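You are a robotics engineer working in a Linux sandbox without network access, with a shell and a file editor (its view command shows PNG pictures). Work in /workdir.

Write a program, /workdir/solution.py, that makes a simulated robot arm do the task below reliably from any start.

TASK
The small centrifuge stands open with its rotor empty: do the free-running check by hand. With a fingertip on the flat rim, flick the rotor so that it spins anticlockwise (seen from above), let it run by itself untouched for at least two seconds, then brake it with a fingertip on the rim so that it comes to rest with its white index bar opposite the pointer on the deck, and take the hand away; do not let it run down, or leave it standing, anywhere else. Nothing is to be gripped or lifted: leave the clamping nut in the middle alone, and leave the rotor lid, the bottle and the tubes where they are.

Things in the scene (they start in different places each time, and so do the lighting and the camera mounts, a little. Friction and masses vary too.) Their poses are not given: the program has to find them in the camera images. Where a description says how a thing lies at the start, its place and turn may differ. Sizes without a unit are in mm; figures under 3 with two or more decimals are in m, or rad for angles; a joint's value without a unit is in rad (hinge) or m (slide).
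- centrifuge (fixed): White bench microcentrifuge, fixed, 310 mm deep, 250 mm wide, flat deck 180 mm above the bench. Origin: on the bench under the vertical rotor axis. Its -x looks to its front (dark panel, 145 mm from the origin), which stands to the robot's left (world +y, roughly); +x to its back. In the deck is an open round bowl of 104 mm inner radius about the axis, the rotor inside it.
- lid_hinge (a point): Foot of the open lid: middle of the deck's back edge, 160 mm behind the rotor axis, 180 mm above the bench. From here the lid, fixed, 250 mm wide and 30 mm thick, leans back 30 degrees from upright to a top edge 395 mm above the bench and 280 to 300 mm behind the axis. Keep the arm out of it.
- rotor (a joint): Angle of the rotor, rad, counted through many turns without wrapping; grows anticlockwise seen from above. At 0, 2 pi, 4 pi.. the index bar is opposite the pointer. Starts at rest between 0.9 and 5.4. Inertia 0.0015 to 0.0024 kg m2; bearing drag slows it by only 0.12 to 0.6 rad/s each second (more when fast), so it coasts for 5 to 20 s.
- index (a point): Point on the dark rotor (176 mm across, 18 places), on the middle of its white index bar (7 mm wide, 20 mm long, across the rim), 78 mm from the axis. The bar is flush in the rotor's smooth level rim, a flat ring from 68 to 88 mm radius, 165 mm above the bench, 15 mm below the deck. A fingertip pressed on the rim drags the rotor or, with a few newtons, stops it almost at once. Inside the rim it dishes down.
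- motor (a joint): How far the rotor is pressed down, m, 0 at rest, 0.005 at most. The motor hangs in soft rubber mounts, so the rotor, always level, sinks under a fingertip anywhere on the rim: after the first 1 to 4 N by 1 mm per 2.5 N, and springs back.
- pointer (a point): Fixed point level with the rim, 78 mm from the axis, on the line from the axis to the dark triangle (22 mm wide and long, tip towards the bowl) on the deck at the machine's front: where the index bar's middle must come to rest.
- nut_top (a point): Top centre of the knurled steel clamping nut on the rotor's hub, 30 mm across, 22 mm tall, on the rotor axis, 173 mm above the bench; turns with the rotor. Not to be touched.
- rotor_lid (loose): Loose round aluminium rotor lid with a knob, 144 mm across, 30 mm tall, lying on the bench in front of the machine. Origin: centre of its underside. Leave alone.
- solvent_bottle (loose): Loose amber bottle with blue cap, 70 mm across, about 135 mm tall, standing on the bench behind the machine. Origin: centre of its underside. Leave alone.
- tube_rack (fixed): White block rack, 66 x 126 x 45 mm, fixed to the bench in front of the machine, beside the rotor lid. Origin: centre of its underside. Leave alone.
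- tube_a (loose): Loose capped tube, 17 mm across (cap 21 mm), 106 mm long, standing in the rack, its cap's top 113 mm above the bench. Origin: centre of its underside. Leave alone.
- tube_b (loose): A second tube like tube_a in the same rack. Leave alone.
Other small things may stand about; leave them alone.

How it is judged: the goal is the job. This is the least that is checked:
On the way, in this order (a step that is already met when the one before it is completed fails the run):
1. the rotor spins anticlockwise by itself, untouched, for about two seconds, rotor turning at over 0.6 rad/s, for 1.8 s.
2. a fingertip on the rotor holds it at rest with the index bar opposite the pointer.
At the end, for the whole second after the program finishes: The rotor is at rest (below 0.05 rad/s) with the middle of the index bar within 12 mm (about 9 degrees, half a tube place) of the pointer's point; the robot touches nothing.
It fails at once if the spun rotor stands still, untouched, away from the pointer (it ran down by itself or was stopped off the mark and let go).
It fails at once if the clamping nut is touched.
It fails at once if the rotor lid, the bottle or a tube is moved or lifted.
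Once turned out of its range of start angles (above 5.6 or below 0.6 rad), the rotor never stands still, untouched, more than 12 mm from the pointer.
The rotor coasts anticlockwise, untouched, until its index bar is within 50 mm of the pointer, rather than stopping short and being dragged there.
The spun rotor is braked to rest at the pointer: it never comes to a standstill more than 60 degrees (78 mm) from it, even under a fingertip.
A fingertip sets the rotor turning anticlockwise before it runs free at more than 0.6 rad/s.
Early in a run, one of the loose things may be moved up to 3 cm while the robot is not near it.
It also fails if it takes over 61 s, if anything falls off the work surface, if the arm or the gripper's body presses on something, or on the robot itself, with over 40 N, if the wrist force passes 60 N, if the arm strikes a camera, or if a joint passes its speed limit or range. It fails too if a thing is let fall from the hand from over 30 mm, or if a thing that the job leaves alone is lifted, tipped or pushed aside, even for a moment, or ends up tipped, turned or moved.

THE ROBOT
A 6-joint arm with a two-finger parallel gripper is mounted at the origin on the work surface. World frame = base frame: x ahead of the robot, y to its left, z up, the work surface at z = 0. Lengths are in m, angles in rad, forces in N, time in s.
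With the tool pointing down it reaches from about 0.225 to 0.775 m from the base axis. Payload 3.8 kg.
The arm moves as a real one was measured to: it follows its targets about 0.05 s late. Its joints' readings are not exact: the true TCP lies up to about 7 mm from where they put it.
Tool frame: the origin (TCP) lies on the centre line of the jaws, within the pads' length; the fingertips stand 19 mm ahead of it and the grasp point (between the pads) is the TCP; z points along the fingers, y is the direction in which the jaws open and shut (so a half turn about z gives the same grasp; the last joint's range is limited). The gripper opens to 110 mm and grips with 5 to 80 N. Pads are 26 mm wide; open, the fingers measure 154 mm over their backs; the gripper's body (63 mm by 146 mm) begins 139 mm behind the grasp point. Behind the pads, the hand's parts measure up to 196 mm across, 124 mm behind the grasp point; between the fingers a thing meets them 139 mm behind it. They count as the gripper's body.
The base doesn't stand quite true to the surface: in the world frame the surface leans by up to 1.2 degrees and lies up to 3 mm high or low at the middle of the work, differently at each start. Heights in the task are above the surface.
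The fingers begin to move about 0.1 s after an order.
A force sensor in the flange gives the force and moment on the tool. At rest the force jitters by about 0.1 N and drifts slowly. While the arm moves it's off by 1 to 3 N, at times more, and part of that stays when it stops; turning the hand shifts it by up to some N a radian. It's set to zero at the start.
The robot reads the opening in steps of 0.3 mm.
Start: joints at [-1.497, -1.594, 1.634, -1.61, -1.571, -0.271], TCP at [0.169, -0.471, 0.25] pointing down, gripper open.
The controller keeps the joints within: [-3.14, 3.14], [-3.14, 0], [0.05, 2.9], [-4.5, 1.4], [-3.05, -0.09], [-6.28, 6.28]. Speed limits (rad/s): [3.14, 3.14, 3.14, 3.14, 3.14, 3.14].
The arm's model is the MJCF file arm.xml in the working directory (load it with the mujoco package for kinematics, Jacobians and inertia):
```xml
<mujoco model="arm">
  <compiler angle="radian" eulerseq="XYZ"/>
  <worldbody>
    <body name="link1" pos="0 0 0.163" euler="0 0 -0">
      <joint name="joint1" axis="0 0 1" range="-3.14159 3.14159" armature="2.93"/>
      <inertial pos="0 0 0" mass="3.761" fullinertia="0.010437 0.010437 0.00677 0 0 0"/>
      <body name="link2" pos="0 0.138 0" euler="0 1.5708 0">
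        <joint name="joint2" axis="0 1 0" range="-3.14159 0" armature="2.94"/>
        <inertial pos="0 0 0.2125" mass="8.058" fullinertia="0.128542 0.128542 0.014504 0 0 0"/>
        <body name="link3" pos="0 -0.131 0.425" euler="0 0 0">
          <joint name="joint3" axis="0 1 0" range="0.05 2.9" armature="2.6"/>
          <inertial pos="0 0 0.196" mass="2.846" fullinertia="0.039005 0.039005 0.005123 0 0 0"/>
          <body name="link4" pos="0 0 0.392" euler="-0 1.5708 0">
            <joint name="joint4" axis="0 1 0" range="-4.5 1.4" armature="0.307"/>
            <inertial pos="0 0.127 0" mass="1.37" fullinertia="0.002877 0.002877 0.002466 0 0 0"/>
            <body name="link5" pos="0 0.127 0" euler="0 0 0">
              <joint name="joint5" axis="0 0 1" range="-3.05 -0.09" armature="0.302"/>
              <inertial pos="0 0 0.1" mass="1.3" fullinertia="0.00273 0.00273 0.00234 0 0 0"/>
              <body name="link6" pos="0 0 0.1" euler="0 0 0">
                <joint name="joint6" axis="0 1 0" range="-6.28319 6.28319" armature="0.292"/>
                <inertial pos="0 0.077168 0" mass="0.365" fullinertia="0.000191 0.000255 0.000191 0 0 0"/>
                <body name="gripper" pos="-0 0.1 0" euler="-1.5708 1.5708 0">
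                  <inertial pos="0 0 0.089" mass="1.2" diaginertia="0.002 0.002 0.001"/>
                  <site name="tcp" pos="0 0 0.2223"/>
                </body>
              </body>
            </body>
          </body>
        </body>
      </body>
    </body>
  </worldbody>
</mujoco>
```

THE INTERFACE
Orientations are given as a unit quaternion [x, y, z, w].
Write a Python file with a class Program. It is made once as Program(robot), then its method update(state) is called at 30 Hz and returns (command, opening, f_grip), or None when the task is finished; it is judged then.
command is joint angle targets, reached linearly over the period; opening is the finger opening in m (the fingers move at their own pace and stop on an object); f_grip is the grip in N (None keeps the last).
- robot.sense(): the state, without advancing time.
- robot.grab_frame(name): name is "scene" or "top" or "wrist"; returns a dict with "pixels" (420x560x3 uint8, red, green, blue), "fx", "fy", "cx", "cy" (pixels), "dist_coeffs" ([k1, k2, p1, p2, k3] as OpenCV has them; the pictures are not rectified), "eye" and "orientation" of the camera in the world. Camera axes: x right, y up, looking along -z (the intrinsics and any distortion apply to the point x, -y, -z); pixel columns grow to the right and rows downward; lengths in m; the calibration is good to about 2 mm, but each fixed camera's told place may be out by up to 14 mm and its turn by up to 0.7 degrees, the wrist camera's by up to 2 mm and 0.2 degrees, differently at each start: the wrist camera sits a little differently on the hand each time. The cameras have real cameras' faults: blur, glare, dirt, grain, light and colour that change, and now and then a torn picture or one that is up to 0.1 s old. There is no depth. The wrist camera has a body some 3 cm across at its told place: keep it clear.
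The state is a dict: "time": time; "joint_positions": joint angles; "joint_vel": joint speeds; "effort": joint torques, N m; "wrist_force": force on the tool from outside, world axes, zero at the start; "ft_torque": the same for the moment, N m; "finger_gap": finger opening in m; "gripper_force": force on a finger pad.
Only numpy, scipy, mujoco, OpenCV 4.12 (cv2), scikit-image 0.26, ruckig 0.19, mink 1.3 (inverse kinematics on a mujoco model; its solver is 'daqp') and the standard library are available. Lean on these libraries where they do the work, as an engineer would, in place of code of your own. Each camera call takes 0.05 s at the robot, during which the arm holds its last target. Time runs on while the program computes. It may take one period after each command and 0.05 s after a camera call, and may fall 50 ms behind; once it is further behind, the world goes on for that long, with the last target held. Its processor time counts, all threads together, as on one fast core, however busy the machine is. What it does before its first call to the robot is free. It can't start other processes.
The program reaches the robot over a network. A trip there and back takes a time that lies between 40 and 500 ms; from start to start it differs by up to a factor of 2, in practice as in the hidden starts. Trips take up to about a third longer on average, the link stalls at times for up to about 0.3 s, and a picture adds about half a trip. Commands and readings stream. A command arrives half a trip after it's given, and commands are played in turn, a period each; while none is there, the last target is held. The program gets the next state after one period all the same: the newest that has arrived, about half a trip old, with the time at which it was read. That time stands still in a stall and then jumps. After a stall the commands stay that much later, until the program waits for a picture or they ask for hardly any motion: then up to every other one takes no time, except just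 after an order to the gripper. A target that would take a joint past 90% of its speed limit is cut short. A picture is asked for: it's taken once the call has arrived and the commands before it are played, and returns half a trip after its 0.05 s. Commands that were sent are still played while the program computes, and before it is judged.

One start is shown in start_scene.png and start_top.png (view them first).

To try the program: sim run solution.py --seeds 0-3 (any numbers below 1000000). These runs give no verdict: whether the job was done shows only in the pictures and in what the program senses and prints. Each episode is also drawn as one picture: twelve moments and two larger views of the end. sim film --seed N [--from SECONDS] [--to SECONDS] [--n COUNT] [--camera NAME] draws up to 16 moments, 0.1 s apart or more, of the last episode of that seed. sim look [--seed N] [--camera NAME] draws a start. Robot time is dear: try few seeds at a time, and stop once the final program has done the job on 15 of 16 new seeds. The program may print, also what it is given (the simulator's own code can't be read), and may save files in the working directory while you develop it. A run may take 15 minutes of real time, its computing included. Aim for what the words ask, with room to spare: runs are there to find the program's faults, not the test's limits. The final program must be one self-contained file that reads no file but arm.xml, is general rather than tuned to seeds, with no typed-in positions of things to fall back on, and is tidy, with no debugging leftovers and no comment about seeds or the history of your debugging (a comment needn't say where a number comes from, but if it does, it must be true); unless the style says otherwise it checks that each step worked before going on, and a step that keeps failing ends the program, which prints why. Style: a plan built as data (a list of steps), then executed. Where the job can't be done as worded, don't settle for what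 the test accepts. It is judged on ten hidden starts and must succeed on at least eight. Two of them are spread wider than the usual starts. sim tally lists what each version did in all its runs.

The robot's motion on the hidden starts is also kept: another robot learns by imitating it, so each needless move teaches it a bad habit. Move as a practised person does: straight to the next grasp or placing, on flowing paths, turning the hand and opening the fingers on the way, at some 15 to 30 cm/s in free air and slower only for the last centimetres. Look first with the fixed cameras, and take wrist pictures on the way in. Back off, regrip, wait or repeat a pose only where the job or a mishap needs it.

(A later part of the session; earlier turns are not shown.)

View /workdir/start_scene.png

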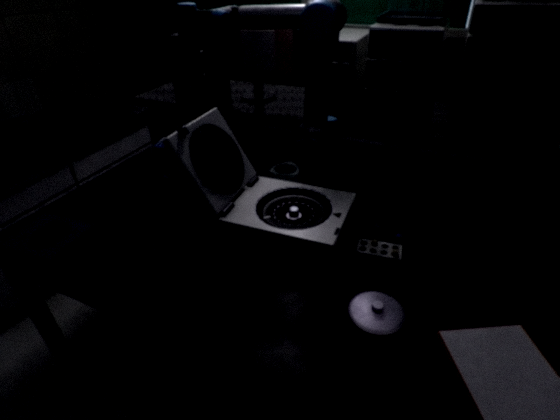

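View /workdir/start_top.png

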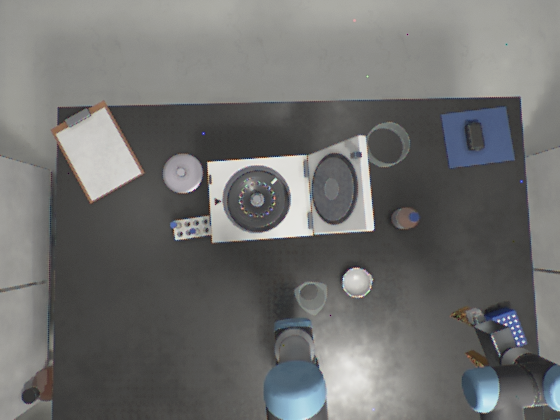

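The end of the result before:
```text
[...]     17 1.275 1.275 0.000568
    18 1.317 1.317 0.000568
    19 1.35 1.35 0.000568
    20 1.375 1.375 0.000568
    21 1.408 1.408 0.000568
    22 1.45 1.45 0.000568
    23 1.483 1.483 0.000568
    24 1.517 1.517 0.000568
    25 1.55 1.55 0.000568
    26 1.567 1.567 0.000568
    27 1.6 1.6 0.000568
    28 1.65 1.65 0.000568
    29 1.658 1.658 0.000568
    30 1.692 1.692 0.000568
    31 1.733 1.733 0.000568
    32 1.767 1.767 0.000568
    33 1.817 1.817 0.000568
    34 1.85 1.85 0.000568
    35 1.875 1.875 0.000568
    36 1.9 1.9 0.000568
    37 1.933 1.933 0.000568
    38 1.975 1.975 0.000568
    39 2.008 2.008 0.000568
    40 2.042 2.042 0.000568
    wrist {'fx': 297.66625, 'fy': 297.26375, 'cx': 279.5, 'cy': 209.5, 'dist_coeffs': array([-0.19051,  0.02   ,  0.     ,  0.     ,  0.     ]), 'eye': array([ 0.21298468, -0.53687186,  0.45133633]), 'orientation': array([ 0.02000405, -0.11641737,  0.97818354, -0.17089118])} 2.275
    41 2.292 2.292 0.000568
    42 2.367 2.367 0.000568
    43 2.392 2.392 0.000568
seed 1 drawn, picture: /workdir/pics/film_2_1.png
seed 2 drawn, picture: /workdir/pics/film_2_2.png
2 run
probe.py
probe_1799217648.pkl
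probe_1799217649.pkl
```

```bash
cd /workdir; python -c "
import cv2,numpy as np,pickle,glob,mujoco
from scipy.spatial.transform import Rotation as R
m=mujoco.MjModel.from_xml_path('arm.xml');d=mujoco.MjData(m)
ims=[]
for p in sorted(glob.glob('dev/probe_*.pkl')):
    fr=pickle.load(open(p,'rb'))
    n,f,st=fr[-1]
    d.qpos[:]=st['joint_positions'];mujoco.mj_kinematics(m,d)
    Rt=d.site_xmat[0].reshape(3,3);p=d.site_xpos[0]
    print(p,Rt);print(Rt.T@(f['eye']-p));print(Rt.T@R.from_quat(f['orientation']).as_matrix())
    ims.append(cv2.resize(f['pixels'][...,::-1],None,fx=1.6,fy=1.6))
cv2.imwrite('m.png',np.hstack(ims))"
```

View /workdir/m.png

View /workdir/pics/film_2_1.png

```text
[ 0.16902981 -0.47055202  0.25007128] [[-3.37963895e-01  9.41159075e-01 -2.79387697e-05]
 [ 9.41159074e-01  3.37963896e-01  5.07411847e-05]
 [ 5.71978220e-05 -9.14613823e-06 -9.99999998e-01]]
[-0.07726117  0.01895297 -0.20126964]
[[-1.08368999e-03 -9.72106555e-01 -2.34537143e-01]
 [-9.99999193e-01  1.20901385e-03 -3.90561460e-04]
 [ 6.63226009e-04  2.34536530e-01 -9.72107081e-01]]
[ 0.1690264  -0.4705833   0.25010307] [[-3.37975189e-01  9.41155019e-01  5.00379462e-05]
 [ 9.41155019e-01  3.37975190e-01 -2.77431476e-05]
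 [-4.30221870e-05  3.77169687e-05 -9.99999998e-01]]
[-0.07726037  0.0189516  -0.20124397]
[[-1.05974799e-03 -9.72096154e-01 -2.34580358e-01]
 [-9.99999235e-01  1.17977635e-03 -3.71339182e-04]
 [ 6.37729750e-04  2.34579785e-01 -9.72096661e-01]]
```

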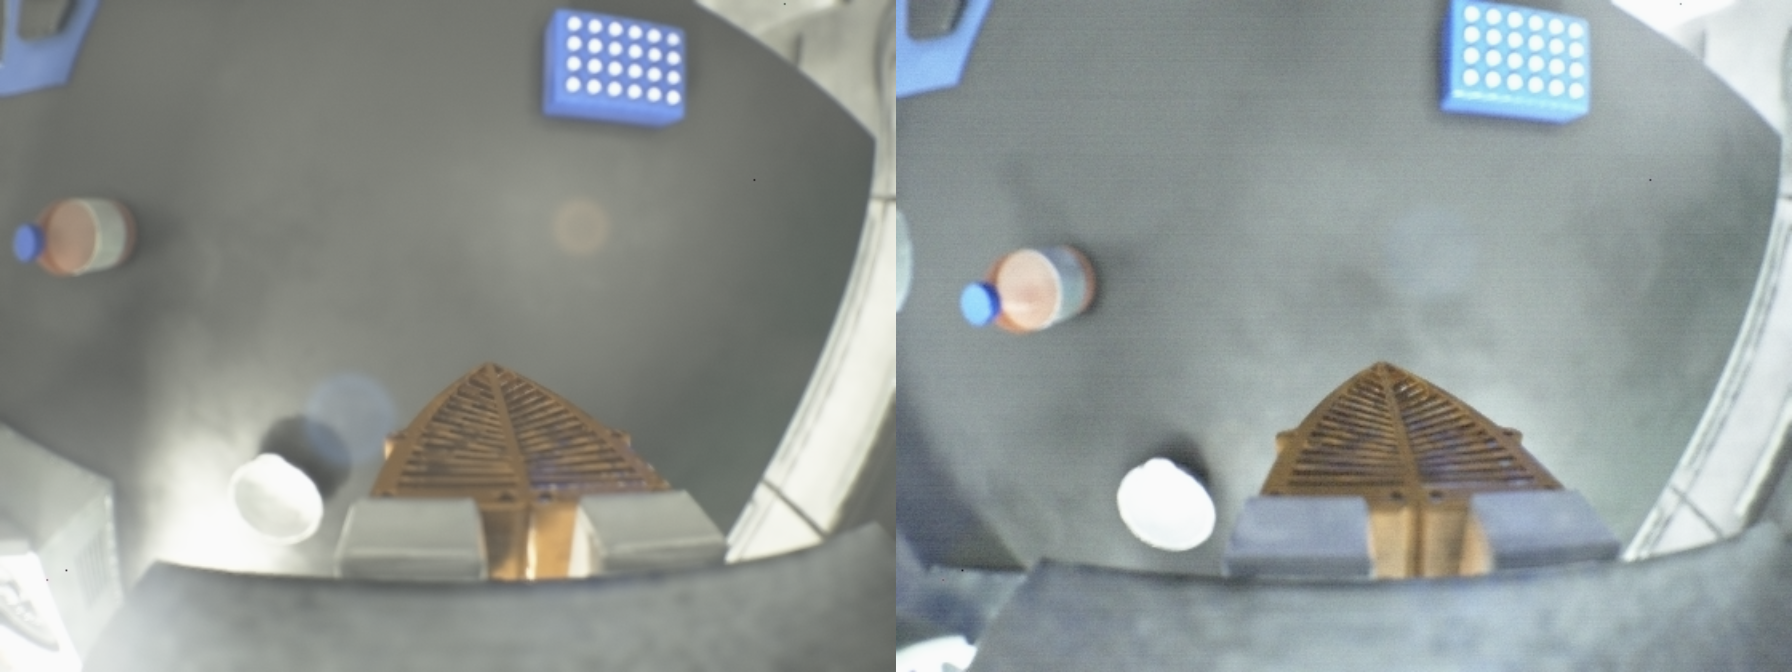

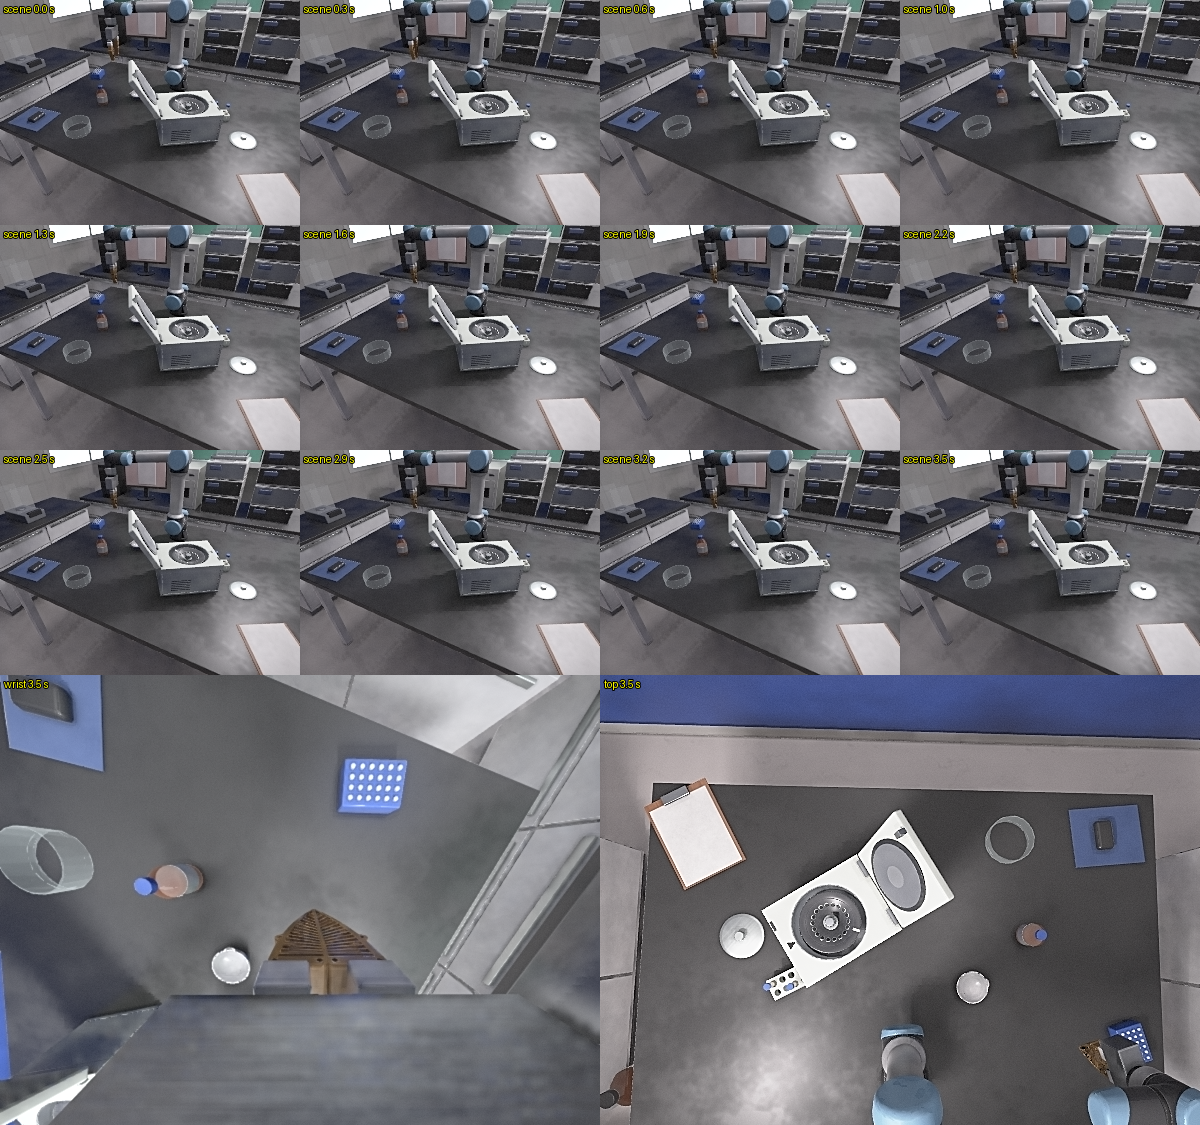

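```bash
cd /workdir; for s in $(seq 10 33); do sim look --seed $s --camera top >/dev/null; done; python -c "
import cv2,numpy as np
im=[cv2.imread(f'pics/look_{i}.png')[90:330,110:430] for i in range(10,34)]
cv2.imwrite('m.png',np.vstack([np.hstack(im[i*6:i*6+6]) for i in range(4)]))
cv2.imwrite('m2.png',cv2.resize(cv2.imread('start_top.png')[120:260,190:390],None,fx=6,fy=6,interpolation=cv2.INTER_CUBIC))"
```

View /workdir/m.png

View /workdir/m2.png

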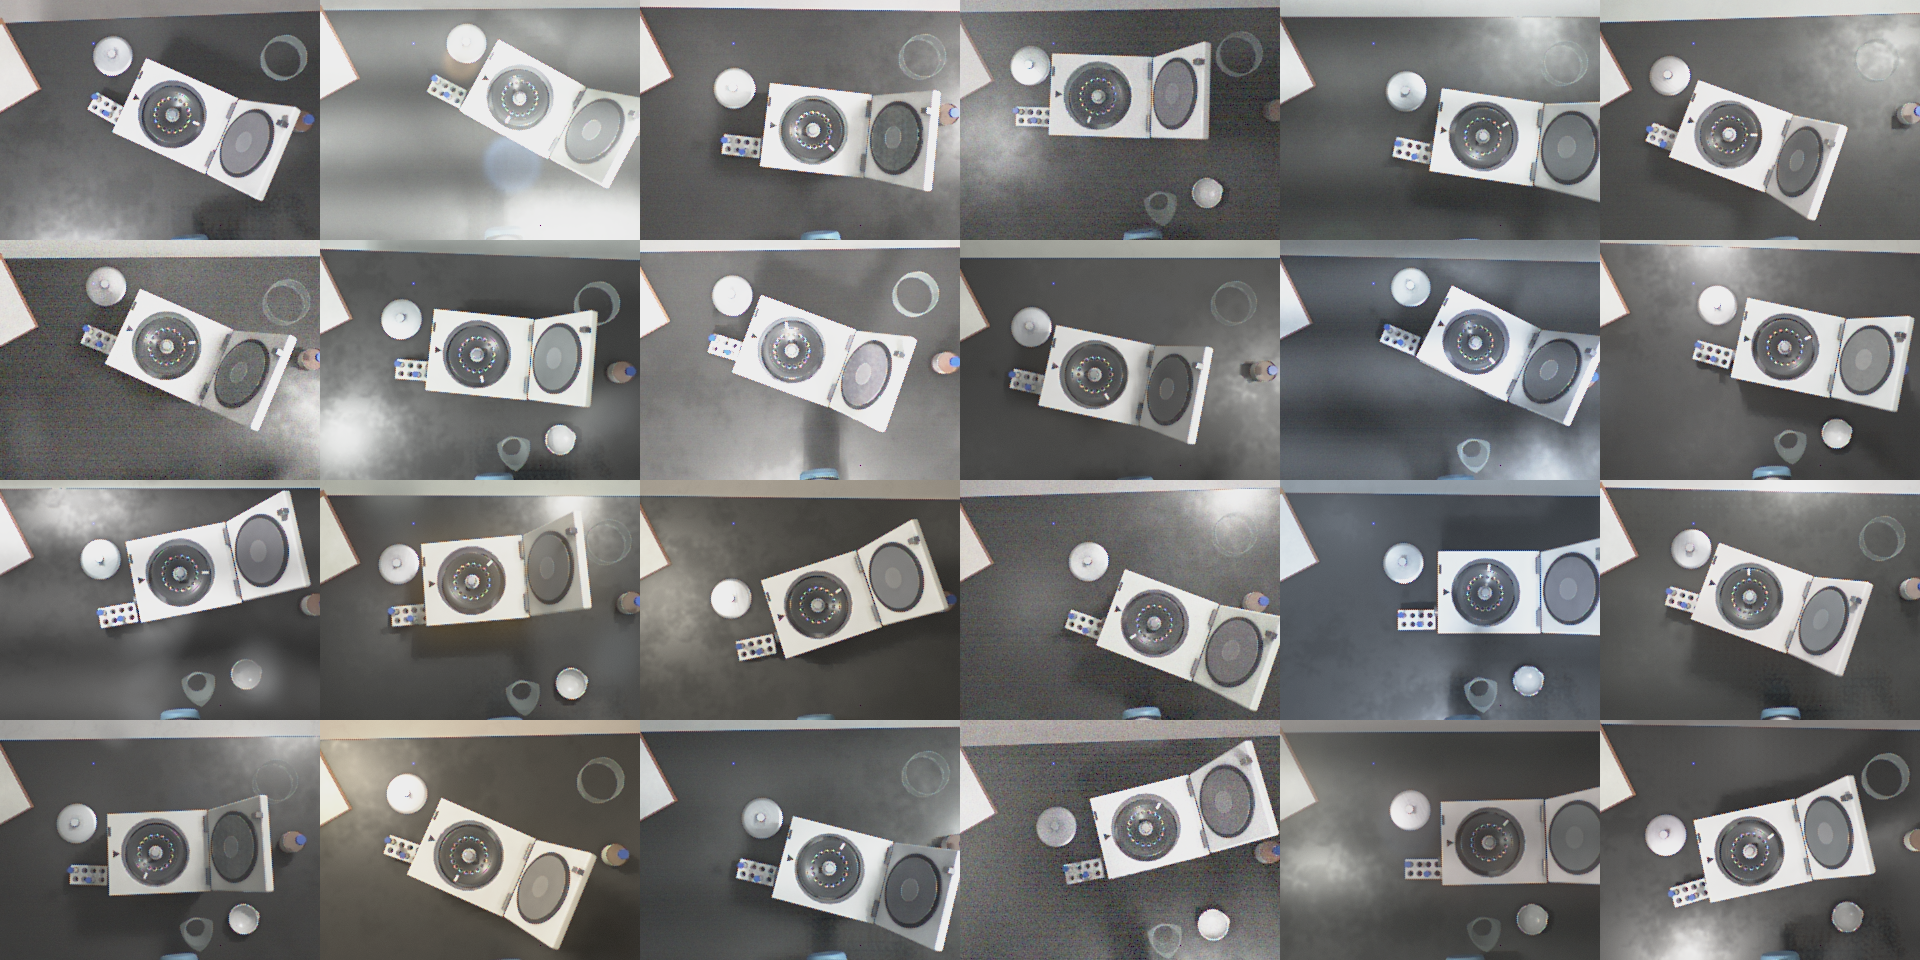

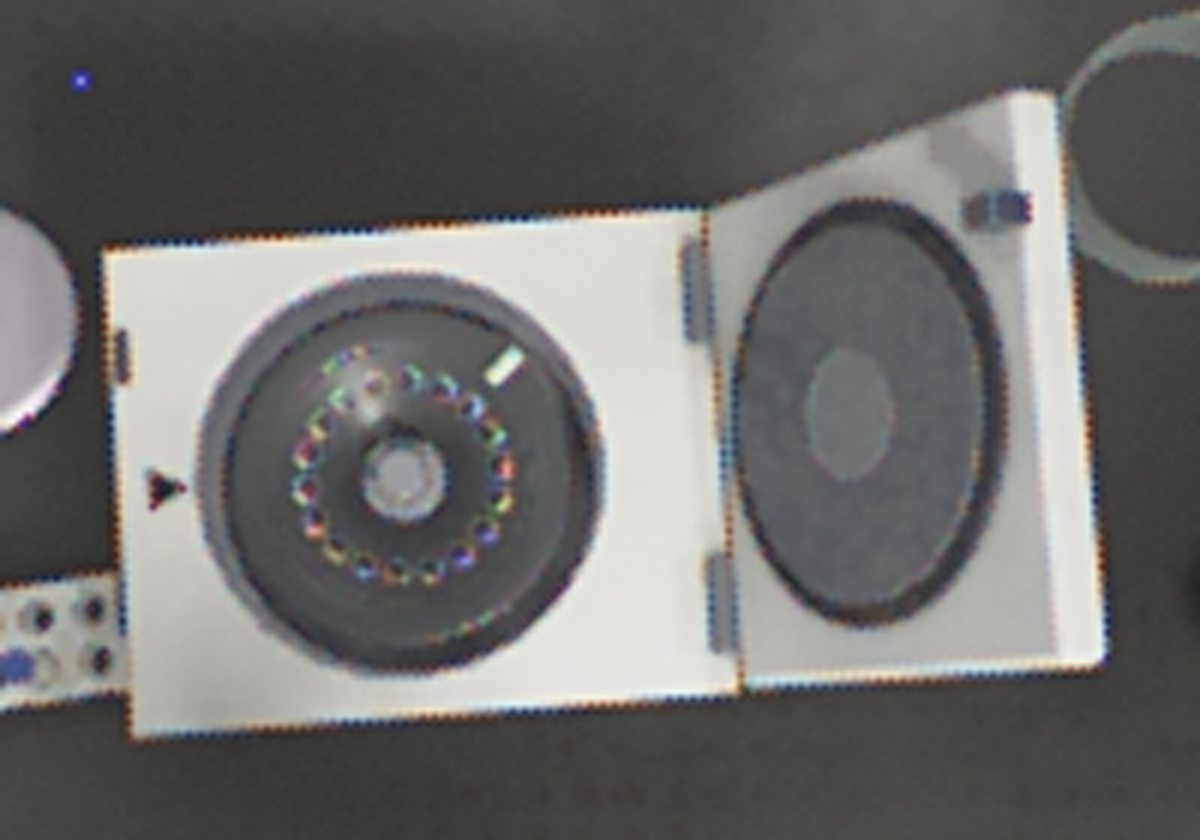

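```bash
cd /workdir; cat > solution.py <<'E'
"""Free-running check of a centrifuge rotor: flick it, watch it coast, brake it at the pointer.

The shut fingers serve as one fingertip. It works on the robot's side of the rim, a quarter
turn from the pointer, with the hand turned so that the wrist camera looks down on the rotor.
Bearings are angles about the rotor axis in the world frame; the rotor angle is counted from
the pointer. Both grow anticlockwise.
"""
from collections import deque, namedtuple

import cv2
import mink
import mujoco
import numpy as np
from scipy.interpolate import BPoly
from scipy.ndimage import gaussian_filter1d
from scipy.optimize import least_squares
from scipy.spatial.transform import Rotation

cv2.setNumThreads(1)

TURN = 2 * np.pi
UP = np.array([0.0, 0.0, 1.0])

# The robot.
PERIOD = 1 / 30
TIP_AHEAD = 0.019         # fingertips ahead of the TCP
PICTURE_TIME = 0.05
SERVO_LAG = 0.05
GRIP = 20.0
HAND_BALLS = ((0.0, 0.0, 0.02), (0.0, 0.06, 0.05), (0.0, 0.145, 0.10),
              (0.077, 0.22, 0.04))    # towards the camera, above the tip, radius

# The centrifuge.
DECK_HEIGHT = 0.180
RIM_BELOW_DECK = 0.015
BOWL_RADIUS = 0.104
RIM_RADIUS = 0.078
BAR_WIDTH = 0.007
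POINTER_RADII = (0.108, 0.130)
POINTER_WIDTH = 0.022
HINGE_BEHIND = 0.160
LID_LEAN = np.radians(30)
LID_BOX = (np.array([-0.03, -0.125, 0.0]), np.array([0.03, 0.125, 0.26]))
MAX_DRAG = 0.6            # rad/s per second

# The motions; heights are the fingertip's, above the rim.
TRAVEL_SPEED = 0.28
TRAVEL_ACCEL = 0.8
LID_CLEARANCE = 0.055
SURVEY_HEIGHT = 0.06
FEEL_HEIGHT = 0.007
FEEL_SPEED = 0.010
FEEL_LEAD = 0.0025        # the target never runs further ahead of the last reading
TOUCH_FORCE = 2.5
PRESS_DEPTH = 0.002
HOVER_HEIGHT = 0.006
LEAVE_HEIGHT = 0.09
FLICK_START = np.radians(60)      # from the pointer
HAND_FACING = np.radians(85)      # from the pointer
FLICK_PHASES = (0.20, 0.12, 0.16)  # s: speeding up, lifting off, slowing down
BRAKE_TIME = 5 * PERIOD

# The check.
FREE_RUN = 2.3
EASY_SPEED = 2.0          # rad/s at which braking is precise
LEAST_SPEED = 0.9         # rad/s that the rotor must still have at the pointer
ON_MARK = 0.006 / RIM_RADIUS
ALLOWED = 0.012 / RIM_RADIUS
TIME_LIMIT = 55.0


class StepFailed(Exception):
    """A step did not work; the message says why."""


def wrap(angle):
    return (angle + np.pi) % TURN - np.pi


def heading(angle):
    """Level unit vectors at the given bearings."""
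    return np.stack([np.cos(angle), np.sin(angle), np.zeros_like(angle)], axis=-1)


def ease(x):
    x = np.clip(x, 0.0, 1.0)
    return x * x * (3 - 2 * x)


def ticks(duration):
    """The times of the commands that fill a motion of this duration."""
    return np.arange(1, int(np.ceil(duration / PERIOD - 1e-6)) + 1) * PERIOD


# ---------------------------------------------------------------- seeing

class Picture:
    """A camera frame whose brightness can be read at world points."""

    def __init__(self, frame):
        self.frame = frame
        self.gray = cv2.cvtColor(frame["pixels"], cv2.COLOR_RGB2GRAY).astype(np.float32)
        self.eye = np.asarray(frame["eye"], float)
        self.axes = Rotation.from_quat(frame["orientation"]).as_matrix() * [1, -1, -1]

    def sample(self, points):
        """Brightness at a 2-D array of points; NaN outside the picture."""
        f = self.frame
        k1, k2, p1, p2, k3 = f["dist_coeffs"]
        local = (points - self.eye) @ self.axes
        x, y = local[..., 0] / local[..., 2], local[..., 1] / local[..., 2]
        r2 = x * x + y * y
        gain = 1 + r2 * (k1 + r2 * (k2 + r2 * k3))
        u = f["cx"] + f["fx"] * (x * gain + 2 * p1 * x * y + p2 * (r2 + 2 * x * x))
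        v = f["cy"] + f["fy"] * (y * gain + 2 * p2 * x * y + p1 * (r2 + 2 * y * y))
        return cv2.remap(self.gray, u.astype(np.float32), v.astype(np.float32),
                         cv2.INTER_LINEAR, borderValue=np.nan)

    def polar(self, centre, bearings, radii):
        """Brightness on level rings: a row for each bearing, a column for each radius."""
        return self.sample(centre + heading(bearings)[:, None] * radii[:, None])


def search_bowl(picture, around, reach, cell=0.003):
    """Rough centre of the best bowl-sized dark circle at deck height, within reach."""
    ring = BOWL_RADIUS / cell
    pad = int(ring) + 3
    n = int(reach / cell) + pad
    grid = np.stack([*np.mgrid[-n:n + 1, -n:n + 1], np.zeros((2 * n + 1,) * 2)], axis=-1)
    points = np.array([*around[:2], DECK_HEIGHT]) + cell * grid
    plan = cv2.GaussianBlur(picture.sample(points), (5, 5), 1.0)
    slopes = np.nan_to_num(np.gradient(plan))
    slopes /= np.hypot(*slopes) + 2.0
    offsets = np.mgrid[-pad:pad + 1, -pad:pad + 1]
    distance = np.maximum(np.hypot(*offsets), 1)
    weight = np.exp(-0.5 * (distance - ring) ** 2) / distance
    votes = sum(cv2.filter2D(s, -1, o * weight) for s, o in zip(slopes, offsets))
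    inner = np.s_[pad:-pad, pad:-pad]
    return points[inner].reshape(-1, 3)[np.argmax(votes[inner])]


def fit_bowl(picture, centre, tolerance):
    """Centre and radius of the bowl's edge as it appears in the level plane of centre."""
    bearings = np.linspace(0, TURN, 120, endpoint=False)
    radius, step = BOWL_RADIUS, 0.0005
    for span in (0.012, 0.006):
        radii = radius + np.arange(-span, span, step)
        rise = gaussian_filter1d(picture.polar(centre, bearings, radii), 2.0, axis=1, order=1)
        seen = np.isfinite(rise).all(axis=1)
        if seen.mean() < 0.5:
            raise StepFailed("the bowl is out of view")
        rise = rise[seen]
        peak = np.maximum(rise - 0.7 * rise.max(axis=1, keepdims=True), 1e-9)
        edge = centre + heading(bearings[seen]) * (peak @ radii / peak.sum(axis=1))[:, None]
        fit = least_squares(lambda p: np.hypot(*(edge[:, :2] - p[:2]).T) - p[2],
                            [*centre[:2], radius], loss="cauchy", f_scale=tolerance / 2)
        centre, radius = np.array([*fit.x[:2], centre[2]]), fit.x[2]
    if np.sum(np.abs(fit.fun) < tolerance) < 0.6 * len(bearings) or abs(radius / BOWL_RADIUS - 1) > 0.08:
        raise StepFailed("no round bowl edge of the right size is to be seen")
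    return centre, radius


def find_pointer(picture, centre, expected, reach):
    """Bearing of the dark triangle on the deck, within reach of the expected bearing."""
    step = np.radians(0.25)
    tip, base = POINTER_RADII
    radii = np.arange(tip + 0.002, base + 0.004, 0.001)
    across = np.arange(-40, 41) * step
    half_width = POINTER_WIDTH / 2 * (radii - tip) / (base - tip) * (radii <= base)
    shape = cv2.GaussianBlur((np.abs(across)[:, None] * radii > half_width).astype(np.float32), (0, 0), 1.5)
    n = int(reach / step) + 40
    bearings = expected + np.arange(-n, n + 1) * step
    strip = picture.polar(centre, bearings, radii)
    strip = np.nan_to_num(strip, nan=np.nanmedian(strip))
    match = cv2.matchTemplate(strip, shape, cv2.TM_CCOEFF_NORMED)[:, 0]
    if match.max() < 0.55:
        raise StepFailed("the pointer is not to be seen")
    return bearings[40 + np.argmax(match)]


BAR_BEARINGS = np.linspace(0, TURN, 720, endpoint=False)


def bar_contrast(picture, rim_centre):
    """For each bearing, how much a narrow stripe across the rim outshines both its sides."""
    radii = RIM_RADIUS + np.linspace(-0.006, 0.006, 12)
    ring = gaussian_filter1d(picture.polar(rim_centre, BAR_BEARINGS, radii), 2.5, axis=0, mode="wrap")
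    bands = ring.reshape(len(ring), 3, -1).mean(axis=2)
    side = round(1.5 * BAR_WIDTH / RIM_RADIUS / BAR_BEARINGS[1])
    sides = np.maximum(np.roll(bands, side, axis=0), np.roll(bands, -side, axis=0))
    return np.nan_to_num((bands - sides).min(axis=1))


def find_bar(picture, rim_centre):
    """Bearing of the white index bar, or None if it does not stand out."""
    contrast = bar_contrast(picture, rim_centre)
    best = np.argmax(contrast)
    offsets = wrap(BAR_BEARINGS - BAR_BEARINGS[best])
    near = np.abs(offsets) < 0.15
    if contrast[best] < max(15.0, 1.5 * contrast[~near].max()):
        return None
    weight = np.maximum(contrast - 0.5 * contrast[best], 0) * near
    return BAR_BEARINGS[best] + weight @ offsets / weight.sum()


# ---------------------------------------------------------------- the coasting rotor

class Coast:
    """The rotor's free run, fitted as an evenly slowing turn to its recent sightings."""

    def __init__(self, time, angle, speed):
        self.time, self.angle, self.speed, self.drag = time, angle, speed, MAX_DRAG / 2
        self.drag_doubt = MAX_DRAG / 2
        self.sightings = []

    def angle_at(self, time):
        dt = time - self.time
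        return self.angle + self.speed * dt - self.drag * dt * dt / 2

    def add(self, time, angle):
        expected = self.angle_at(time)
        self.sightings.append((time, expected + wrap(angle - expected)))
        times, angles = np.array([s for s in self.sightings if s[0] > time - 4.0]).T
        dt = times - time
        speed = self.speed - self.drag * (time - self.time)
        scatter = 0.01 + 0.015 * abs(speed)
        rows = np.stack([np.ones_like(dt), dt, -dt * dt / 2], axis=1) / scatter
        rows = np.vstack([rows, [0, 1 / 1.0, 0], [0, 0, 1 / 0.2]])
        wanted = np.append(angles / scatter, [speed / 1.0, MAX_DRAG / 2 / 0.2])
        fit = least_squares(lambda p: rows @ p - wanted, [expected, speed, self.drag],
                            jac=lambda p: rows.copy(), loss="soft_l1")
        self.time = time
        self.angle, self.speed, self.drag = fit.x
        self.drag_doubt = np.sqrt(np.linalg.inv(rows.T @ rows)[2, 2])

    def speed_at_angle(self, angle, doubts=0.0):
        """Speed on reaching the angle, if the drag is so many deviations worse; 0 if it stops."""
        drag = self.drag + doubts * self.drag_doubt
        return np.sqrt(max(self.speed ** 2 - 2 * drag * (angle - self.angle), 0.0))

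    def time_at_angle(self, angle):
        return self.time + 2 * (angle - self.angle) / (self.speed + self.speed_at_angle(angle))


# ---------------------------------------------------------------- moving

class Arm:
    """Kinematics of the fingertip, with the hand pointing down and its x axis at a yaw."""

    def __init__(self):
        self.model = mujoco.MjModel.from_xml_path("arm.xml")
        self.data = mujoco.MjData(self.model)
        self.configuration = mink.Configuration(self.model)
        self.task = mink.FrameTask("tcp", "site", position_cost=1.0, orientation_cost=1.0)

    def pose(self, joints):
        self.data.qpos[:] = joints
        mujoco.mj_kinematics(self.model, self.data)
        axes = self.data.site_xmat[0].reshape(3, 3)
        return self.data.site_xpos[0] + TIP_AHEAD * axes[:, 2], np.arctan2(axes[1, 0], axes[0, 0])

    def solve(self, tip, yaw, joints):
        x = heading(yaw)
        turn = mink.SO3.from_matrix(np.column_stack([x, np.cross(-UP, x), -UP]))
        self.task.set_target(mink.SE3.from_rotation_and_translation(turn, tip + TIP_AHEAD * UP))
        self.configuration.update(np.array(joints))
        for _ in range(8):
            velocity = mink.solve_ik(self.configuration, [self.task], 1.0, "daqp", damping=1e-8)
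            self.configuration.integrate_inplace(velocity, 1.0)
            if np.linalg.norm(self.task.compute_error(self.configuration)) < 1e-5:
                return self.configuration.q.copy()
        raise StepFailed("the centrifuge is out of reach")


def curve(corners, count=120):
    """Points on the Bezier curve of these corners."""
    return BPoly(np.array(corners)[:, None], [0, 1])(np.linspace(0, 1, count))


def pace(lengths, limits, first=0.0, last=0.0):
    """Times at which to pass the given path lengths, within speed limits and TRAVEL_ACCEL."""
    speeds = np.array(limits, float)
    speeds[0], speeds[-1] = first, last
    gain = 2 * TRAVEL_ACCEL * np.abs(lengths[:, None] - lengths)
    speeds = np.sqrt((speeds ** 2 + gain).min(axis=1))
    return np.append(0, np.cumsum(2 * np.diff(lengths) / (speeds[1:] + speeds[:-1])))


def lid_gap(points, yaws, deck_centre, front):
    """Least distance from the hand to the open lid while the fingertip follows the points."""
    back = -heading(front)
    along = np.sin(LID_LEAN) * back + np.cos(LID_LEAN) * UP
    across = np.cross(UP, back)
    axes = np.column_stack([np.cross(across, along), across, along])
    gaps = []
    for out, up, radius in HAND_BALLS:
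        local = (points - out * heading(yaws) + up * UP - deck_centre - HINGE_BEHIND * back) @ axes
        gaps.append(np.linalg.norm(local - np.clip(local, *LID_BOX), axis=1).min() - radius)
    return min(gaps)


# ---------------------------------------------------------------- the job

Step = namedtuple("Step", "name action tries")


class Program:
    def __init__(self, robot):
        self.robot = robot
        self.arm = Arm()
        self.plan = [
            Step("find the centrifuge", self.find_centrifuge, 4),
            Step("reach over the rotor", self.reach_over_rotor, 1),
            Step("survey the rotor", self.survey_rotor, 5),
            Step("press on the rim", self.press_on_rim, 1),
            Step("flick the rotor", self.flick_rotor, 1),
            Step("watch it run free", self.watch_free_run, 1),
            Step("brake at the pointer", self.brake_rotor, 1),
            Step("settle on the mark", self.settle_on_mark, 4),
            Step("take the hand away", self.take_hand_away, 1),
            Step("check the result", self.check_result, 3),
        ]
        self.state = robot.sense()
        self.joints = np.array(self.state["joint_positions"])   # as last commanded
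        self.tip, self.yaw = self.arm.pose(self.joints)         # likewise
        self.clock_readings = deque(maxlen=8)
        self.picture_waits = []
        self.rim = None           # centre of the rim's plane
        self.pointer = None       # bearing of the pointer
        self.bearing = None       # bearing of the fingertip
        self.start_angle = None
        self.coast = None
        self.free_since = None
        self.stop_angle = None
        self.commands = self.execute()

    def update(self, state):
        self.state = state
        self.clock_readings.append(state["time"])
        joints = next(self.commands, None)
        return None if joints is None else (joints, 0.0, GRIP)

    def execute(self):
        """Run the plan, yielding one joint target per period."""
        for step in self.plan:
            for attempt in range(1, step.tries + 1):
                try:
                    yield from step.action() or ()
                    break
                except StepFailed as reason:
                    print(f"{step.name}, try {attempt} of {step.tries}: {reason}")
            else:
                print(f"Stopped: could not {step.name}.")
                if self.bearing is not None and self.height() < LEAVE_HEIGHT / 2:
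                    yield from self.take_hand_away()
                return

    # ------------------------------------------------------------ steps

    def find_centrifuge(self):
        picture, _ = self.look("top")
        deck, _ = fit_bowl(picture, search_bowl(picture, picture.eye, 0.36), tolerance=0.003)
        self.pointer = find_pointer(picture, deck, np.pi / 2, np.radians(65))
        self.rim = deck - RIM_BELOW_DECK * UP

    def reach_over_rotor(self):
        """One arch to above the rim, as low as the open lid allows."""
        goal = self.on_rim(self.pointer + FLICK_START, SURVEY_HEIGHT)
        yaw = self.yaw + wrap(self.pointer + HAND_FACING - self.yaw)
        way = goal - self.tip
        for rise in np.arange(0.06, 0.5, 0.02):
            points = curve([self.tip, self.tip + 0.25 * way + rise * UP, goal - 0.15 * way + rise * UP, goal])
            yaws = np.linspace(self.yaw, yaw, len(points))
            if lid_gap(points, yaws, self.rim + RIM_BELOW_DECK * UP, self.pointer) > LID_CLEARANCE:
                yield from self.follow(points, yaw)
                yield from self.hold(0.1)
                return
        raise StepFailed("there is no way past the open lid")

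    def survey_rotor(self):
        """Place the rim, the pointer and the index bar relative to the hand."""
        picture, _ = self.look("wrist")
        deck, radius = fit_bowl(picture, search_bowl(picture, self.rim, 0.05), tolerance=0.0012)
        deck = picture.eye + (deck - picture.eye) * BOWL_RADIUS / radius
        pointer = find_pointer(picture, deck, self.pointer, np.radians(12))
        rim = deck - RIM_BELOW_DECK * UP
        bar = find_bar(picture, rim)
        if bar is None:
            raise StepFailed("the index bar is not to be seen")
        self.rim, self.pointer, self.start_angle = rim, pointer, (bar - pointer) % TURN

    def press_on_rim(self):
        """Come down until the rim is felt, which gives its true height."""
        self.bearing = self.pointer + FLICK_START
        goal = self.on_rim(self.bearing, FEEL_HEIGHT)
        points = curve([self.tip, (self.tip + goal) / 2, goal + 0.025 * UP, goal])
        yield from self.follow(points, self.yaw, top_speed=0.15, last=FEEL_SPEED)
        forces = []
        while True:
            felt_tip, _ = self.arm.pose(self.state["joint_positions"])
            forces.append(self.state["wrist_force"][2])
            if forces[-1] - np.median(forces[-12:]) > TOUCH_FORCE:
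                break
            if self.height() < -0.015 or self.state["time"] > TIME_LIMIT:
                raise StepFailed("the rim is not where it was seen")
            lower = max(self.tip[2] - FEEL_SPEED * PERIOD, min(felt_tip[2] - FEEL_LEAD, self.tip[2]))
            yield self.command(np.append(self.tip[:2], lower))
        self.rim[2] = felt_tip[2] + 0.0003
        yield from self.glide(0.0, -PRESS_DEPTH, 0.1)

    def flick_rotor(self):
        """Sweep along the rim and lift off at the speed that carries the bar twice to the pointer."""
        speeding, lifting, slowing = FLICK_PHASES
        speed = np.sqrt(2 * MAX_DRAG * (2 * TURN - self.start_angle - 0.5) + LEAST_SPEED ** 2)
        times = ticks(sum(FLICK_PHASES))
        middles = times - PERIOD / 2
        speeds = speed * (ease(middles / speeding) - ease((middles - speeding - lifting) / slowing))
        heights = -PRESS_DEPTH + (PRESS_DEPTH + HOVER_HEIGHT) * ease((times - speeding) / (lifting + 0.04))
        self.free_since = self.effect_time() + speeding + lifting / 2
        self.coast = Coast(self.free_since, self.start_angle + speed * (speeding + lifting) / 2, speed)
        for turn, height in zip(speeds * PERIOD, heights):
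            self.bearing += turn
            yield self.command(self.on_rim(self.bearing, height))

    def watch_free_run(self):
        """Follow the bar until the pass of the pointer on which to brake is close."""
        coast = self.coast
        while self.state["time"] < TIME_LIMIT:
            picture, time = self.look("wrist")
            bar = find_bar(picture, self.rim)
            if bar is not None:
                coast.add(time, bar - self.pointer)
            yield self.joints
            if len(coast.sightings) < 4:
                continue
            earliest = max(self.effect_time() + BRAKE_TIME, self.free_since + FREE_RUN)
            angle = TURN * np.ceil(coast.angle_at(earliest) / TURN)
            if coast.speed_at_angle(angle) > EASY_SPEED and coast.speed_at_angle(angle + TURN, 2.0) > LEAST_SPEED:
                continue
            if coast.speed_at_angle(angle) == 0 and coast.speed < 0.3:
                raise StepFailed("the rotor runs down short of the pointer")
            if coast.time_at_angle(angle) - self.effect_time() < 0.55 + np.median(self.picture_waits):
                self.stop_angle = angle
                return
        raise StepFailed("the time ran out")

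    def brake_rotor(self):
        """Bring the fingertip down so that it lands as the bar reaches the pointer."""
        depth = PRESS_DEPTH + 0.0005
        landing = self.coast.time_at_angle(self.stop_angle) - 0.68 * BRAKE_TIME
        while landing - self.effect_time() > 0:
            yield self.joints
        begun = self.effect_time() - landing
        for time in begun + np.append(0, ticks(BRAKE_TIME)):
            height = HOVER_HEIGHT - (HOVER_HEIGHT + depth) * ease(time / BRAKE_TIME)
            yield self.command(self.on_rim(self.bearing, height))
        yield from self.hold(0.25)

    def settle_on_mark(self):
        """With the fingertip still down, see where the bar stands and ease it onto the mark."""
        error = self.bar_error()
        if abs(error) > ON_MARK:
            yield from self.glide(-error, self.height(), 0.3 + abs(error))
            yield from self.hold(0.15)
            error = self.bar_error()
        if abs(error) > ON_MARK:
            raise StepFailed(f"the bar stands {1000 * RIM_RADIUS * error:.0f} mm from the pointer")

    def take_hand_away(self):
        """Straight up, gently until clear of the rim so as not to nudge the rotor."""
        points = np.linspace(self.tip, self.tip + (LEAVE_HEIGHT - self.height()) * UP, 120)
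        clear = ease((points[:, 2] - self.rim[2] - 0.002) / 0.015)
        yield from self.follow(points, self.yaw, top_speed=0.025 + 0.175 * clear)

    def check_result(self):
        error = self.bar_error()
        if abs(error) > ALLOWED:
            raise StepFailed(f"the bar stands {1000 * RIM_RADIUS * error:.0f} mm from the pointer")
        print(f"Done: the bar rests {1000 * RIM_RADIUS * error:+.1f} mm from the pointer.")

    # ------------------------------------------------------------ senses and clocks

    def look(self, camera):
        """A picture and the robot's time when it was taken."""
        asked = self.robot.sense()["time"]
        frame = self.robot.grab_frame(camera)
        self.state = self.robot.sense()
        self.clock_readings.clear()
        self.clock_readings.append(self.state["time"])
        self.picture_waits.append(self.state["time"] - asked)
        return Picture(frame), self.state["time"] - PICTURE_TIME - self.half_trip()

    def half_trip(self):
        """A picture call lasts its own time and three half trips."""
        return (np.median(self.picture_waits) - PICTURE_TIME) / 3

    def effect_time(self):
        """The robot's time at which the arm reaches a target that is given now."""
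        ages = PERIOD * np.arange(len(self.clock_readings))[::-1]
        reading = np.median(np.array(self.clock_readings) + ages)
        return reading + 2 * self.half_trip() + PERIOD + SERVO_LAG

    def bar_error(self):
        picture, _ = self.look("wrist")
        bar = find_bar(picture, self.rim)
        if bar is None:
            raise StepFailed("the index bar is not to be seen")
        return wrap(bar - self.pointer)

    # ------------------------------------------------------------ motions

    def on_rim(self, bearing, height):
        return self.rim + RIM_RADIUS * heading(bearing) + height * UP

    def height(self):
        return self.tip[2] - self.rim[2]

    def command(self, tip, yaw=None):
        self.tip, self.yaw = tip, self.yaw if yaw is None else yaw
        self.joints = self.arm.solve(self.tip, self.yaw, self.joints)
        return self.joints

    def hold(self, duration):
        for _ in ticks(duration):
            yield self.joints

    def glide(self, turn, height, duration):
        """Move about the rotor axis, the hand turning with it, and to a height."""
        bearing, yaw, start = self.bearing, self.yaw, self.height()
        for share in ease(ticks(duration) / duration):
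            self.bearing = bearing + share * turn
            yield self.command(self.on_rim(self.bearing, start + share * (height - start)), yaw + share * turn)

    def follow(self, points, yaw, top_speed=TRAVEL_SPEED, last=0.0):
        """Move the fingertip along the points, turning the hand to the yaw on the way."""
        lengths = np.append(0, np.cumsum(np.linalg.norm(np.diff(points, axis=0), axis=1)))
        times = pace(lengths, np.broadcast_to(top_speed, lengths.shape), last=last)
        poses = np.column_stack([points, np.linspace(self.yaw, yaw, len(points))])
        covered = CubicSpline(times, lengths, bc_type=((1, 0.0), (1, last)))(np.minimum(ticks(times[-1]), times[-1]))
        for pose in CubicSpline(lengths, poses)(covered):
            yield self.command(pose[:3], pose[3])
E
sed -i 's/import BPoly/import BPoly, CubicSpline/' solution.py
cat > dev/ttop.py <<'E'
import sys,pickle,glob,time; sys.path.insert(0,'.')
from solution import *
f=pickle.load(open(sorted(glob.glob('dev/probe_*.pkl'))[0],'rb'))[0][1]
for p in ['start_top.png']+[f'pics/look_{i}.png' for i in [1,4,7]+list(range(10,34))]:
    g=dict(f); g['pixels']=cv2.imread(p)[...,::-1].copy()
    t=time.process_time(); pic=Picture(g)
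    try:
        c=search_bowl(pic,pic.eye,.36); d,r=fit_bowl(pic,c,.003); a=find_pointer(pic,d,np.pi/2,np.radians(65)); b=find_bar(pic,d-.015*UP)
        print(p,d.round(3),round(r,4),np.degrees(a).round(1),b and round((b-a)%TURN,2),round(time.process_time()-t,3))
    except StepFailed as e: print(p,e)
E
python dev/ttop.py
```

```text
start_top.png [0.582 0.133 0.18 ] 0.1031 93.8 3.89 0.034
pics/look_1.png [0.485 0.265 0.18 ] 0.1062 121.0 2.31 0.029
pics/look_4.png [0.631 0.049 0.18 ] 0.1061 93.0 3.6 0.031
pics/look_7.png [0.579 0.087 0.18 ] 0.1031 84.5 1.32 0.032
pics/look_10.png [0.565 0.055 0.18 ] 0.1028 65.5 3.21 0.024
pics/look_11.png [ 0.617 -0.029  0.18 ] 0.0998 61.0 1.57 0.026
pics/look_12.png [0.515 0.054 0.18 ] 0.0958 82.2 2.53 0.029
pics/look_13.png [0.623 0.161 0.18 ] 0.1041 87.8 1.25 0.023
pics/look_14.png [ 0.499 -0.039  0.18 ] 0.1036 81.8 3.78 0.025
pics/look_15.png [0.504 0.189 0.18 ] 0.1029 70.2 3.47 0.023
pics/look_16.png [0.592 0.073 0.18 ] 0.1047 65.8 3.69 0.025
pics/look_17.png [0.566 0.102 0.18 ] 0.1031 84.0 1.88 0.023
pics/look_18.png [0.579 0.12  0.18 ] 0.1015 70.0 5.26 0.031
pics/look_19.png [0.504 0.172 0.18 ] 0.104 78.5 2.3 0.034
pics/look_20.png [ 0.604 -0.016  0.18 ] 0.1001 63.2 2.74 0.025
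pics/look_21.png [0.587 0.016 0.18 ] 0.1019 78.2 3.74 0.027
pics/look_22.png [0.631 0.031 0.18 ] 0.104 101.2 2.96 0.028
pics/look_23.png [0.607 0.119 0.18 ] 0.1047 95.0 3.84 0.029
pics/look_24.png [0.534 0.037 0.18 ] 0.1023 108.2 3.44 0.022
pics/look_25.png [ 0.477 -0.013  0.18 ] 0.1015 69.8 0.91 0.024
pics/look_26.png [ 0.571 -0.045  0.18 ] 0.1028 89.8 4.57 0.024
pics/look_27.png [0.559 0.125 0.18 ] 0.1026 70.5 5.09 0.025
pics/look_28.png [0.511 0.107 0.18 ] 0.1029 92.8 1.12 0.025
pics/look_29.png [0.502 0.127 0.18 ] 0.1058 66.5 1.48 0.026
pics/look_30.png [0.462 0.004 0.18 ] 0.1046 75.8 4.43 0.024
pics/look_31.png [0.586 0.014 0.18 ] 0.1035 103.5 3.96 0.024
pics/look_32.png [ 0.541 -0.058  0.18 ] 0.105 91.2 3.99 0.027
pics/look_33.png [0.514 0.124 0.18 ] 0.1054 102.2 3.55 0.027
```

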